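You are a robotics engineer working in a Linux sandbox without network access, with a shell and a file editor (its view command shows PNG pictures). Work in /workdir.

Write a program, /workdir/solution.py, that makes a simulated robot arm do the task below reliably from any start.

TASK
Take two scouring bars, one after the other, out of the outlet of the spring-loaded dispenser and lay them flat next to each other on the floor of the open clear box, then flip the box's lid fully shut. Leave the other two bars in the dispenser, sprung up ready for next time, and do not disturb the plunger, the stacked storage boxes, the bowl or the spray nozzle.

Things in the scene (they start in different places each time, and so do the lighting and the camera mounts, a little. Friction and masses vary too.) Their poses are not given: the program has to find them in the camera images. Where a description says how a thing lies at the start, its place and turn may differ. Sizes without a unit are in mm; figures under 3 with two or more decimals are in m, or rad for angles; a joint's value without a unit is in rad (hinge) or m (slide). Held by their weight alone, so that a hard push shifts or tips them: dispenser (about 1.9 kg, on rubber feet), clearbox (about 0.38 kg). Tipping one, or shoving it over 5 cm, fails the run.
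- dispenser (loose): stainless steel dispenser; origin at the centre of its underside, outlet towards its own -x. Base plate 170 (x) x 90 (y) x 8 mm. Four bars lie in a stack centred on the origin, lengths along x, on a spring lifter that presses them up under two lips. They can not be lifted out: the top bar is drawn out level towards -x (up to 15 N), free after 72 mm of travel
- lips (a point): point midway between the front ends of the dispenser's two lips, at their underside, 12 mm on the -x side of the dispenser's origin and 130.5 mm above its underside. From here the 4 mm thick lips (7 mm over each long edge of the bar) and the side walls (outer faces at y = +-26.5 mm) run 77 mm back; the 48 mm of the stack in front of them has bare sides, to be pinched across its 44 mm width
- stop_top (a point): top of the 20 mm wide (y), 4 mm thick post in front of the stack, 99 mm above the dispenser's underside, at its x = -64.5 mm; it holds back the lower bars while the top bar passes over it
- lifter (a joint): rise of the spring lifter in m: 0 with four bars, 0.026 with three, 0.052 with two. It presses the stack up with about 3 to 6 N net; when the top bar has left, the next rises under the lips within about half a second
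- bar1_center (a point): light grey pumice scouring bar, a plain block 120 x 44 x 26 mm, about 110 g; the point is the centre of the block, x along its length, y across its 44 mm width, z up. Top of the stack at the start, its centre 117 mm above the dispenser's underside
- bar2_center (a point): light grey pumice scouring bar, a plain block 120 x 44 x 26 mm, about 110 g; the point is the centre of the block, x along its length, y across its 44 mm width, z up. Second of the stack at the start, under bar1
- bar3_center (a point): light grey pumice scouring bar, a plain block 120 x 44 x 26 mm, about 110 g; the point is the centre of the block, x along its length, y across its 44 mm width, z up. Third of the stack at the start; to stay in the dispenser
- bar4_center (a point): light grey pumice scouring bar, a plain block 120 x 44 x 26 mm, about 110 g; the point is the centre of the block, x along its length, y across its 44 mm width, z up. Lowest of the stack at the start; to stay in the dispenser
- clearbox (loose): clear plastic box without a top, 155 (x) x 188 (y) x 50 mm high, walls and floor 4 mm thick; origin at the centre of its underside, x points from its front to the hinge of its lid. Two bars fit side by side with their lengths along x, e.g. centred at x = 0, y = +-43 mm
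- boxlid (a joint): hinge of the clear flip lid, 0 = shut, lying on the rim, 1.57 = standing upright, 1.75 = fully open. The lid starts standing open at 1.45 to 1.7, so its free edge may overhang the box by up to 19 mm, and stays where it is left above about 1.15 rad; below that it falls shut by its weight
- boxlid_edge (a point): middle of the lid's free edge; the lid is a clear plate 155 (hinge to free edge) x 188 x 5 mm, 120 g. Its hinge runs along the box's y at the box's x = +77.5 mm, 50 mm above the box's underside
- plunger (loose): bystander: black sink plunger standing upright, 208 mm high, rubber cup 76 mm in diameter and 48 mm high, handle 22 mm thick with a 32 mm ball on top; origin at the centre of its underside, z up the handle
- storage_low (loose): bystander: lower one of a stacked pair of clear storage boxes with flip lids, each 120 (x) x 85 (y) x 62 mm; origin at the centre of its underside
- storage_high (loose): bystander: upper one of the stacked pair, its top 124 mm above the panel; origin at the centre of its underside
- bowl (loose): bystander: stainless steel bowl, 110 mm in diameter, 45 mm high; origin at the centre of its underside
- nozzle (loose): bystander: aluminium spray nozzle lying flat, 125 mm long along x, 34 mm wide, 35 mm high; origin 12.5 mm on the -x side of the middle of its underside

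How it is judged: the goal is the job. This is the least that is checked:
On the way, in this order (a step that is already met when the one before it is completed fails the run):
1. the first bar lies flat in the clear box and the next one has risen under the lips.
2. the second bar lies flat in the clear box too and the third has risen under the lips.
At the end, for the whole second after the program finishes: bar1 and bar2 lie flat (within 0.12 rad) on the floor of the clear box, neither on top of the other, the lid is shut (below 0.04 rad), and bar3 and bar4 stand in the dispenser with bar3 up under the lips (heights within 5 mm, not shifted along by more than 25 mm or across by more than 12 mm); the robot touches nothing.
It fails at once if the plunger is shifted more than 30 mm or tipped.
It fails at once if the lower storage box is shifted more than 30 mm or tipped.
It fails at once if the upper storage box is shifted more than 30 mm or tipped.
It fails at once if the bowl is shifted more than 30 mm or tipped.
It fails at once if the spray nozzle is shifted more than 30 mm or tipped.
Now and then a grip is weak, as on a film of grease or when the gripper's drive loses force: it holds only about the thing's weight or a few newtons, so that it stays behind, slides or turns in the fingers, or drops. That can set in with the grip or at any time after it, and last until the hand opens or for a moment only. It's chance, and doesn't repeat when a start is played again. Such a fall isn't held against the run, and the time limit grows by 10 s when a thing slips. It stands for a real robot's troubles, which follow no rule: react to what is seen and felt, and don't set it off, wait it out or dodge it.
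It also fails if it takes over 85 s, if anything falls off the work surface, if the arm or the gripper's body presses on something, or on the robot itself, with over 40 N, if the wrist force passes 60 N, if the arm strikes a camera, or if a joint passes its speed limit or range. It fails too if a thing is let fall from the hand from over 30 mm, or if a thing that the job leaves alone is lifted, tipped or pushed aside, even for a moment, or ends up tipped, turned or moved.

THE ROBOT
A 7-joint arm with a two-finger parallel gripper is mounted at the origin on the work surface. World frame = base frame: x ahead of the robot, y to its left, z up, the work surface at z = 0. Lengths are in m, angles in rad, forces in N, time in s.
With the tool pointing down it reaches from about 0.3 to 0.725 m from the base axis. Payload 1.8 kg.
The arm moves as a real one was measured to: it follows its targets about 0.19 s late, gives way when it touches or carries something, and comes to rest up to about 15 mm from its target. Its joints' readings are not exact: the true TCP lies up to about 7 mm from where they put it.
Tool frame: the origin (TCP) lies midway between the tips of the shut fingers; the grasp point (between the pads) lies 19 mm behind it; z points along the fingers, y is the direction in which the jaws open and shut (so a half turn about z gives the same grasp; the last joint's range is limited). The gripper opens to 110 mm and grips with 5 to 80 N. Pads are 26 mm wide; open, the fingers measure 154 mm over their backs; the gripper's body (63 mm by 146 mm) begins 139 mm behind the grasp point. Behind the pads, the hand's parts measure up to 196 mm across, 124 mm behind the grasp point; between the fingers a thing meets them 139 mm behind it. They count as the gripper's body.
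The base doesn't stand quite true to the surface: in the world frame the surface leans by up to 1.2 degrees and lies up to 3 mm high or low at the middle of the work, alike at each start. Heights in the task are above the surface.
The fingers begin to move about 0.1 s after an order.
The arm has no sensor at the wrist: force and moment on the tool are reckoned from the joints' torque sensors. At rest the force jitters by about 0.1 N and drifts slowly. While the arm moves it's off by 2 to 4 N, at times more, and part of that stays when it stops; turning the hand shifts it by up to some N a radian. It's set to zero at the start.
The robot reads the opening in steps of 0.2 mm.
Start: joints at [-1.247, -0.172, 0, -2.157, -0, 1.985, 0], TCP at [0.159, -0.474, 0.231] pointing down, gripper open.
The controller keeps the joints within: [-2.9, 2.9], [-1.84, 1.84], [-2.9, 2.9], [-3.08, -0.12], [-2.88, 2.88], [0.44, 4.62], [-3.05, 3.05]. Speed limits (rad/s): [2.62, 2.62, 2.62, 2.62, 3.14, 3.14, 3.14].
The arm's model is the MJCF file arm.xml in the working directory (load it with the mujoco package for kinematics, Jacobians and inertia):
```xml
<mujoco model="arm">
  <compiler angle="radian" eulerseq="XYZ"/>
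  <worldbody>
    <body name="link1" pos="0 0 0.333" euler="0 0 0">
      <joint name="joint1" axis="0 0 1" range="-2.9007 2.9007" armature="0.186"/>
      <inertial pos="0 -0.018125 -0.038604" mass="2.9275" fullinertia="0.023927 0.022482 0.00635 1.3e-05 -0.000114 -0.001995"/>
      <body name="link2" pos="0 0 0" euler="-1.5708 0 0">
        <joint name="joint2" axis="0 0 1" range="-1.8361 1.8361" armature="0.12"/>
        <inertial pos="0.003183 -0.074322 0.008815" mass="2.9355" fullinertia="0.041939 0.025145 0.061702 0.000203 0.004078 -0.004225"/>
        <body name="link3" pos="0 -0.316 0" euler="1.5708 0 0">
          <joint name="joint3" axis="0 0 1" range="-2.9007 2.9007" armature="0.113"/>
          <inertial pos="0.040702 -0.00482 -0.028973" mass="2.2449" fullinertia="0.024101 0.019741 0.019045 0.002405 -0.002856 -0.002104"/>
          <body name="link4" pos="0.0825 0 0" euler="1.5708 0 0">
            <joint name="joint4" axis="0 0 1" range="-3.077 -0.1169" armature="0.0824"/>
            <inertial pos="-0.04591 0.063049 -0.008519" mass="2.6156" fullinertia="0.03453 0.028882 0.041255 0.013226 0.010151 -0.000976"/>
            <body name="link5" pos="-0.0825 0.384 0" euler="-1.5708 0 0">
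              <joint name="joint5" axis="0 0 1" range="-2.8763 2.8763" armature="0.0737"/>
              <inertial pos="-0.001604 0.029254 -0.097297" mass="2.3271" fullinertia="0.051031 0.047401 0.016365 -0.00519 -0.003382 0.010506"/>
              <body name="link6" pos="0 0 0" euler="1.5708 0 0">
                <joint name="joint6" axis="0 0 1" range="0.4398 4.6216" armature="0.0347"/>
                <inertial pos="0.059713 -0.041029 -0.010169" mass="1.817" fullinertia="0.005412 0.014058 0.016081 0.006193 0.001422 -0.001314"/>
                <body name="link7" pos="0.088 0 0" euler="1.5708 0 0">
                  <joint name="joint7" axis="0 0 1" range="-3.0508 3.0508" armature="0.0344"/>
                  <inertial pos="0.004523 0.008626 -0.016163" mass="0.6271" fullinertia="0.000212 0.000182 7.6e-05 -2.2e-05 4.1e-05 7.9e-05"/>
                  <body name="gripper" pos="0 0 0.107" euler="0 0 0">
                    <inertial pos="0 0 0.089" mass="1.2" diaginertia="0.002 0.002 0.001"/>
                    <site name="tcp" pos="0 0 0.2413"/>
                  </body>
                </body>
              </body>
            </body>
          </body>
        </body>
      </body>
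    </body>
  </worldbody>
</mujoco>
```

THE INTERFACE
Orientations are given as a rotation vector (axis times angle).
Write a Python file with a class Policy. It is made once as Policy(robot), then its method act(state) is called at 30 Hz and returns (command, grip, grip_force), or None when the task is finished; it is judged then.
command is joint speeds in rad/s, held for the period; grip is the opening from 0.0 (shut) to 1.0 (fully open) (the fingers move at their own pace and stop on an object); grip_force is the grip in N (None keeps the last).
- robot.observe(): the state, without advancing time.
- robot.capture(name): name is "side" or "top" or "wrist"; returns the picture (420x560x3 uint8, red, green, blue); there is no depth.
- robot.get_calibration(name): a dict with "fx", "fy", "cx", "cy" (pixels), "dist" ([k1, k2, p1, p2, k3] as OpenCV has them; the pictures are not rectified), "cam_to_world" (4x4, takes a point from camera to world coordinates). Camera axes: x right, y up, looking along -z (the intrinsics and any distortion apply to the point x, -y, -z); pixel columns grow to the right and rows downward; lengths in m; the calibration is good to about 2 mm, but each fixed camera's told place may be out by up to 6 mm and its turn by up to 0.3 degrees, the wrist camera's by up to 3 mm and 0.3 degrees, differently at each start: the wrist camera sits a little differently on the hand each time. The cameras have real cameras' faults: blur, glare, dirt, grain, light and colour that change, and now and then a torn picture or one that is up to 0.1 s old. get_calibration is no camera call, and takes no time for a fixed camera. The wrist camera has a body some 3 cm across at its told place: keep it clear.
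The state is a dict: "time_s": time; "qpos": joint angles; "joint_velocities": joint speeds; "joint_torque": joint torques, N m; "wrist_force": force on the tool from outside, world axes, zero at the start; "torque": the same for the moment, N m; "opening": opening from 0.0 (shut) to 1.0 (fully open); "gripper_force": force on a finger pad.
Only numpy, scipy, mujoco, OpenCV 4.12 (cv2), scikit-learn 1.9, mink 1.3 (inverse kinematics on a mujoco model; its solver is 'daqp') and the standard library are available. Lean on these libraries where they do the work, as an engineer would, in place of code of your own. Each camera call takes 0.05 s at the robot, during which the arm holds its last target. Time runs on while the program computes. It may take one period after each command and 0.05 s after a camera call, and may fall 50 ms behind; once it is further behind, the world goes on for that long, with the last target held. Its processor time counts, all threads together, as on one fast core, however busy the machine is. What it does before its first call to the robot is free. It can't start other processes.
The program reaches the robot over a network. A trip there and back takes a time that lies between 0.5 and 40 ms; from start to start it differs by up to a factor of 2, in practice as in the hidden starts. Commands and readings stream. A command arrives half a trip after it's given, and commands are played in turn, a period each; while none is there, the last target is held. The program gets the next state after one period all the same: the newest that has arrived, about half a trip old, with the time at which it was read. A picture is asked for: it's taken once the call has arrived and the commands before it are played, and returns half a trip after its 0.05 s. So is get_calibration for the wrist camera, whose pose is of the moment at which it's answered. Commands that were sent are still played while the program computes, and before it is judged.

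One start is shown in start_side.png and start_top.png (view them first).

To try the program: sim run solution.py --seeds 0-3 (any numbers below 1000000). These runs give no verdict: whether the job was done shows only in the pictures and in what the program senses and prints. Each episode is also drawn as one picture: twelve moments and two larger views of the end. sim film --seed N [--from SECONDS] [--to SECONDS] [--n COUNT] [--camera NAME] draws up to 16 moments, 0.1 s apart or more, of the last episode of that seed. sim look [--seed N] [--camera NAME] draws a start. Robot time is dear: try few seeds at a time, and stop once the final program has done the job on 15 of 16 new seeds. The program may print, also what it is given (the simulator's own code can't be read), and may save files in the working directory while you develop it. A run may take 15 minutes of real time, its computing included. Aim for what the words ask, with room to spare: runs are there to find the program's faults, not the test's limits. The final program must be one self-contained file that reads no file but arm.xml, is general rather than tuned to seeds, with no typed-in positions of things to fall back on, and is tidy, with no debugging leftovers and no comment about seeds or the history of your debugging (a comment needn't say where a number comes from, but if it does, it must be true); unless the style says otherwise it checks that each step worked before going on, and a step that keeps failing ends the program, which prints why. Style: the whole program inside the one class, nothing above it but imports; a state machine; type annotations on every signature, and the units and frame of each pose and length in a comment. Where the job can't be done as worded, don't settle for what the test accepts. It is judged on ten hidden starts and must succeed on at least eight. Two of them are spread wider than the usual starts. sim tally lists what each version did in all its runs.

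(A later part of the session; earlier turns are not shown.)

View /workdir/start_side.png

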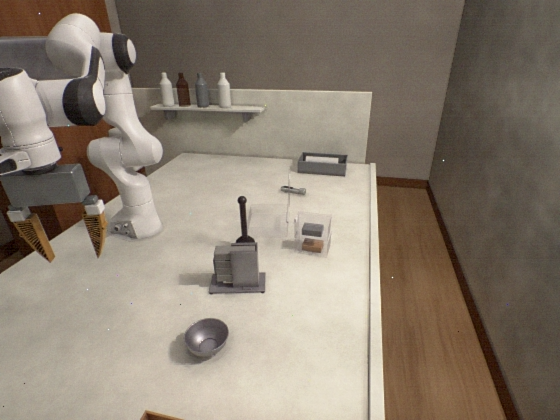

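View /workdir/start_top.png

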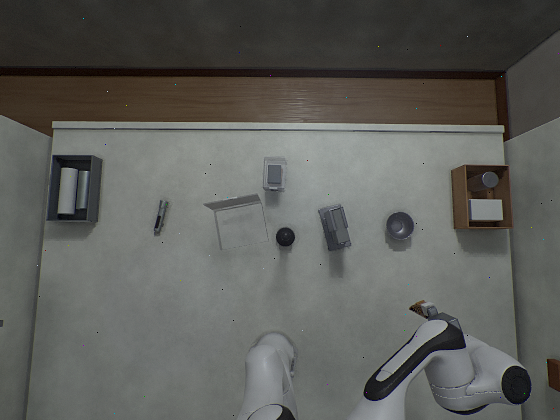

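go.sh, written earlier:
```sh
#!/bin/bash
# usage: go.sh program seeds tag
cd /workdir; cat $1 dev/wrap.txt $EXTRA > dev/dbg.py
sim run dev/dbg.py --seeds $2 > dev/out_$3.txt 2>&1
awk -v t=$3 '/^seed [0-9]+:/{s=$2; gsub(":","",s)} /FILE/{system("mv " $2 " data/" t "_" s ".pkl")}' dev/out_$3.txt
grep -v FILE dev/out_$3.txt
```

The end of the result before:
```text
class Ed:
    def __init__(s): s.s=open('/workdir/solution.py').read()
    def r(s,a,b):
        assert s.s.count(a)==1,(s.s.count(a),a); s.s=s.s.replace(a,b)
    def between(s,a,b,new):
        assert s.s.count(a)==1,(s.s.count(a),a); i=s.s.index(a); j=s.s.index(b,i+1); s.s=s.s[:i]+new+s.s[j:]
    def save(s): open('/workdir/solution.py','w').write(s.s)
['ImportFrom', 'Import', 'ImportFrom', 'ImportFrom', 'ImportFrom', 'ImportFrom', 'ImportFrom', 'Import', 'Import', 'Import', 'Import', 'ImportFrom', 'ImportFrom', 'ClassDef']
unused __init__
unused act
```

```bash
cd /workdir && cat dev/late.txt; EXTRA=dev/late.txt dev/go.sh solution.py 146,168 p
```

```text
_Q = Policy
class Policy(_Q):
    tt = None
    def inject(s, out):
        if s.tt is None and s.stage.name == 'DRAW' and s.state['opening'] < .42 and -s.relative(s.dispenser, s.hand())[0] - .034 > 0.052 + (abs(s.robot.pics[0]['c']['cam_to_world'][0][3]) * 1e5 % 1) * .028:
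            s.tt = s.state['time_s']; print('WEAK', s.tt, -s.relative(s.dispenser, s.hand())[0] - .034)
        if s.tt and s.state['time_s'] < s.tt + 2.2 and s.gap == 0: return out[0], 0.04365 / .11, 5.0
        return out
seed 146: ran (60.91 s, 3.12 s of it while the program computed)
  peaks (forces smoothed over 0.04 s; joint_speed as a share of its limit): {'wrist_N': 7.96, 'joint_speed': 0.39}
  printed:
    WEAK 17.3667 0.07350989930820787
    Done: two bars lie in the box and its lid is shut.
seed 168: ran (74.7 s, 2.37 s of it while the program computed)
  peaks (forces smoothed over 0.04 s; joint_speed as a share of its limit): {'wrist_N': 7.65, 'joint_speed': 0.59}
  printed:
    WEAK 17.4667 0.07189059351695644
    22.3 s, CARRY: the bar fell; on to SEARCH.
    fallen (array([ 0.389,  0.104,  0.017, -2.736,  0.   ,  0.   ]), 0.6324979877471923)
    Done: two bars lie in the box and its lid is shut.
seed 146 drawn, picture: /workdir/pics/film_50_146.png
seed 168 drawn, picture: /workdir/pics/film_50_168.png
2 run
```

View /workdir/pics/film_50_146.png

View /workdir/pics/film_50_168.png

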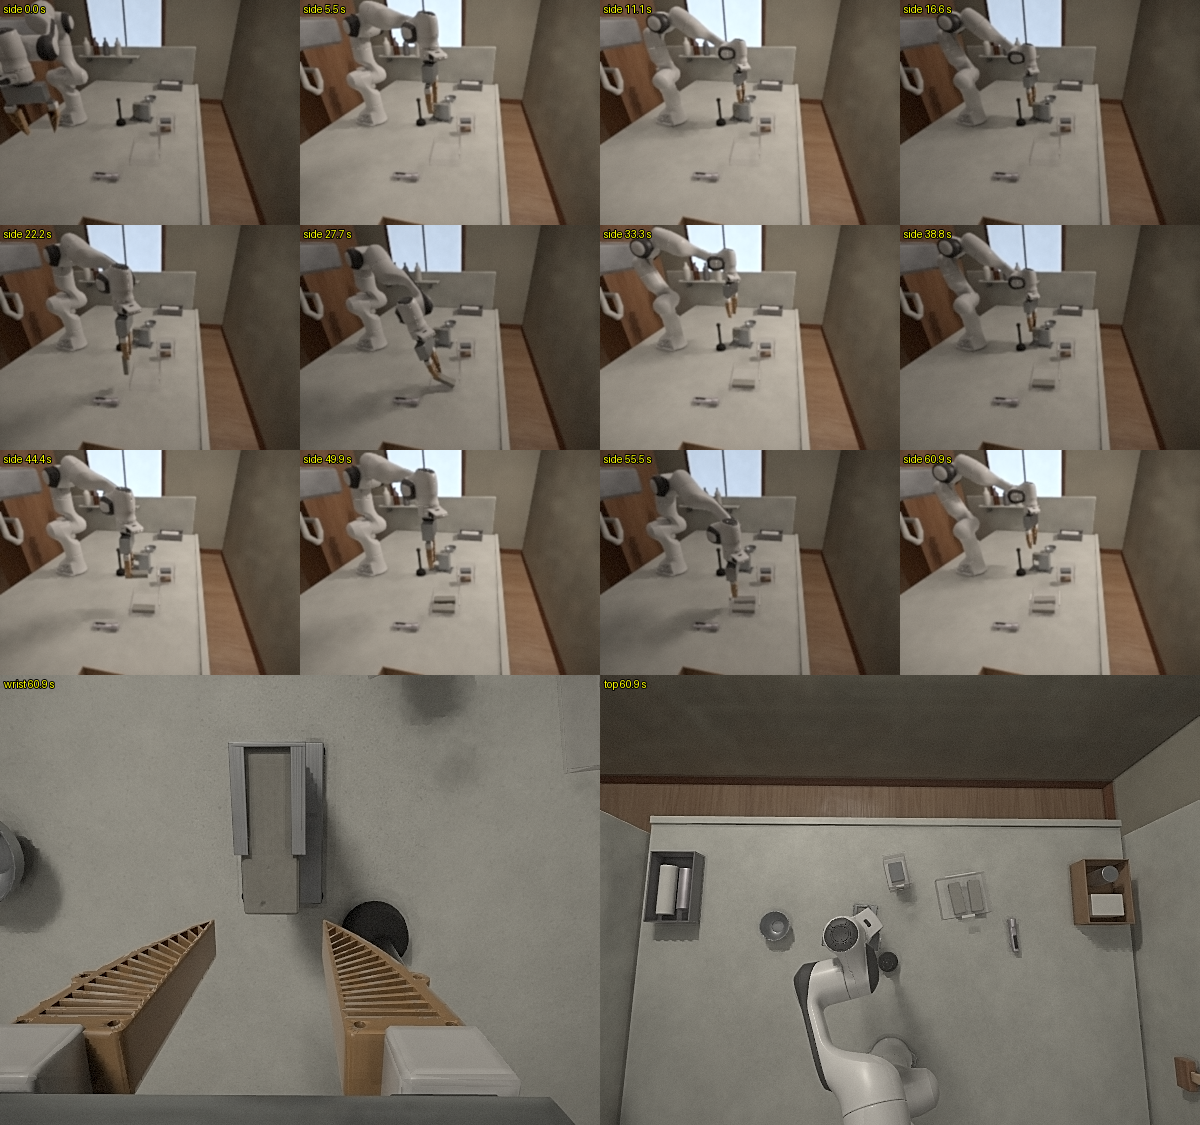

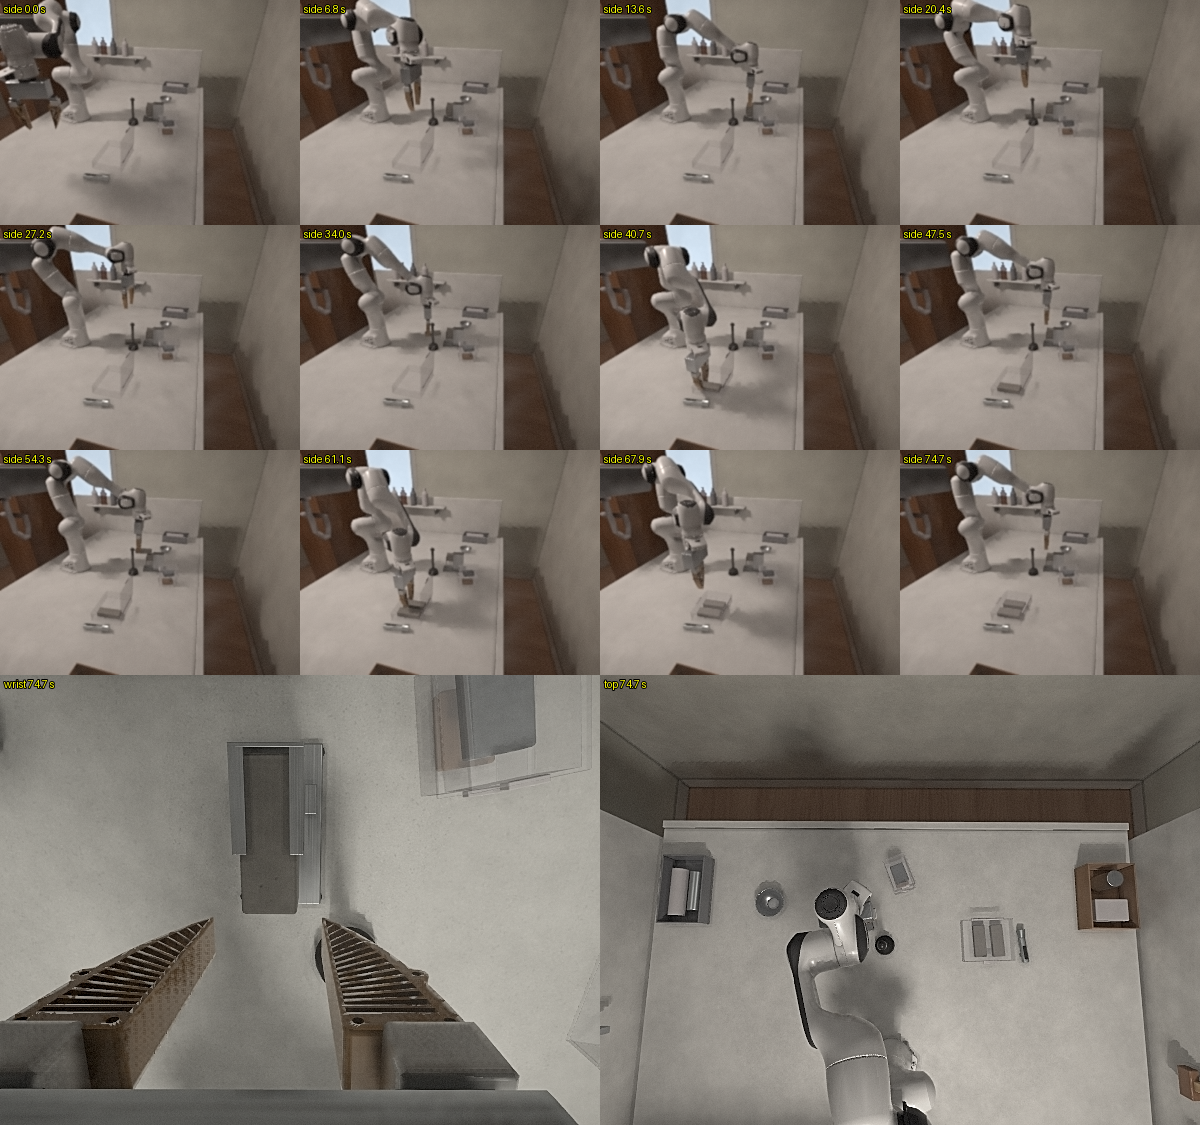

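```bash
cd /workdir && md5sum solution.py && sim run solution.py --seeds 200-203
```

```text
6ce731cc30333a0adae9a95840b9bff9  solution.py
seed 200: ran (62.58 s, 2.17 s of it while the program computed)
  peaks (forces smoothed over 0.04 s; joint_speed as a share of its limit): {'wrist_N': 6.81, 'joint_speed': 0.33}
  printed:
    14.7 s, DRAW: the grip has gone weak; on to AIM.
    Done: two bars lie in the box and its lid is shut.
seed 201: ran (58.0 s, 1.82 s of it while the program computed)
  peaks (forces smoothed over 0.04 s; joint_speed as a share of its limit): {'wrist_N': 7.51, 'joint_speed': 0.33}
  printed:
    Done: two bars lie in the box and its lid is shut.
seed 202: ran (61.66 s, 2.07 s of it while the program computed)
  peaks (forces smoothed over 0.04 s; joint_speed as a share of its limit): {'wrist_N': 7.58, 'joint_speed': 0.35}
  printed:
    14.6 s, DRAW: the grip has gone weak; on to AIM.
    Done: two bars lie in the box and its lid is shut.
seed 203: ran (58.04 s, 1.94 s of it while the program computed)
  peaks (forces smoothed over 0.04 s; joint_speed as a share of its limit): {'wrist_N': 7.96, 'joint_speed': 0.4}
  printed:
    Done: two bars lie in the box and its lid is shut.
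seed 200 drawn, picture: /workdir/pics/film_54_200.png
seed 201 drawn, picture: /workdir/pics/film_54_201.png
seed 202 drawn, picture: /workdir/pics/film_54_202.png
seed 203 drawn, picture: /workdir/pics/film_54_203.png
4 run
```

```bash
cd /workdir && cat > dev/ends.py <<'E'
import sys,glob,cv2,numpy as np
rows=[]
for s in sys.argv[1:]:
    f=sorted(glob.glob(f'/workdir/pics/film_*_{s}.png'),key=lambda f:int(f.split('_')[1]))[-1]
    im=cv2.imread(f)
    side=cv2.resize(im[450+60:675-10,900+60:1200-50],(490,400),interpolation=cv2.INTER_CUBIC)
    wr=cv2.resize(im[675+20:675+320,150:450],(400,400))
    top=cv2.resize(im[675+150:675+350,600+130:600+480],(700,400),interpolation=cv2.INTER_CUBIC)
    r=np.hstack([side,wr,top]); cv2.putText(r,s,(5,25),0,.9,(0,255,255),2); rows.append(r)
cv2.imwrite('/workdir/m.png',np.vstack(rows))
E
python dev/ends.py 200 201 202 203
```

View /workdir/m.png

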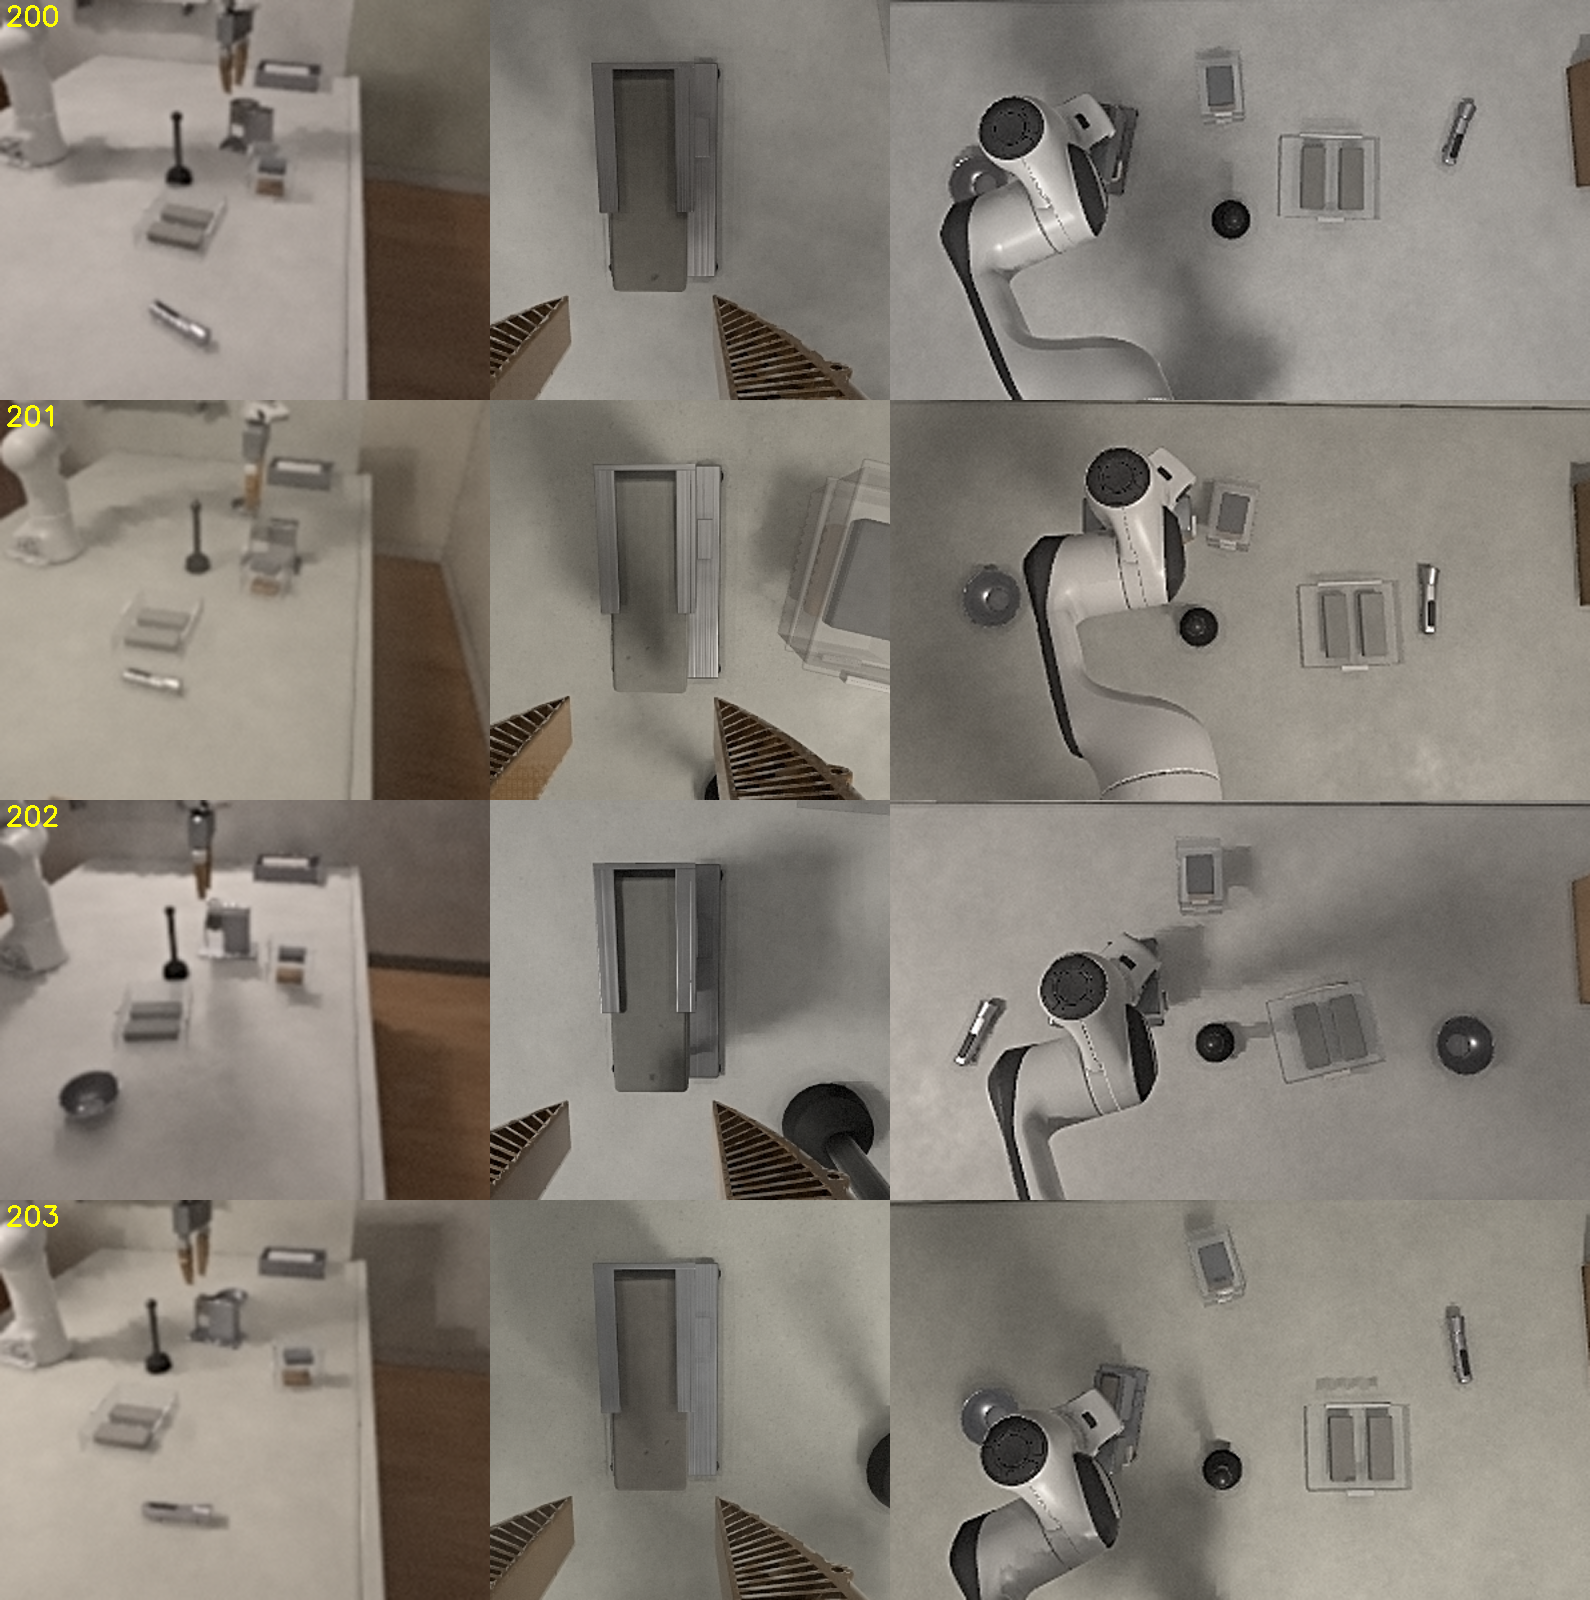

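```bash
cd /workdir && sim run solution.py --seeds 204-207 | grep -v drawn; python dev/ends.py 204 205 206 207
```

View /workdir/m.png

```text
seed 204: ran (60.42 s, 1.97 s of it while the program computed)
  peaks (forces smoothed over 0.04 s; joint_speed as a share of its limit): {'wrist_N': 7.74, 'joint_speed': 0.37}
  printed:
    Done: two bars lie in the box and its lid is shut.
seed 205: ran (58.21 s, 1.93 s of it while the program computed)
  peaks (forces smoothed over 0.04 s; joint_speed as a share of its limit): {'wrist_N': 8.57, 'joint_speed': 0.37}
  printed:
    Done: two bars lie in the box and its lid is shut.
seed 206: ran (57.73 s, 1.43 s of it while the program computed)
  peaks (forces smoothed over 0.04 s; joint_speed as a share of its limit): {'wrist_N': 7.62, 'joint_speed': 0.37}
  printed:
    Done: two bars lie in the box and its lid is shut.
seed 207: ran (57.59 s, 2.02 s of it while the program computed)
  peaks (forces smoothed over 0.04 s; joint_speed as a share of its limit): {'wrist_N': 8.09, 'joint_speed': 0.38}
  printed:
    Done: two bars lie in the box and its lid is shut.
4 run
```

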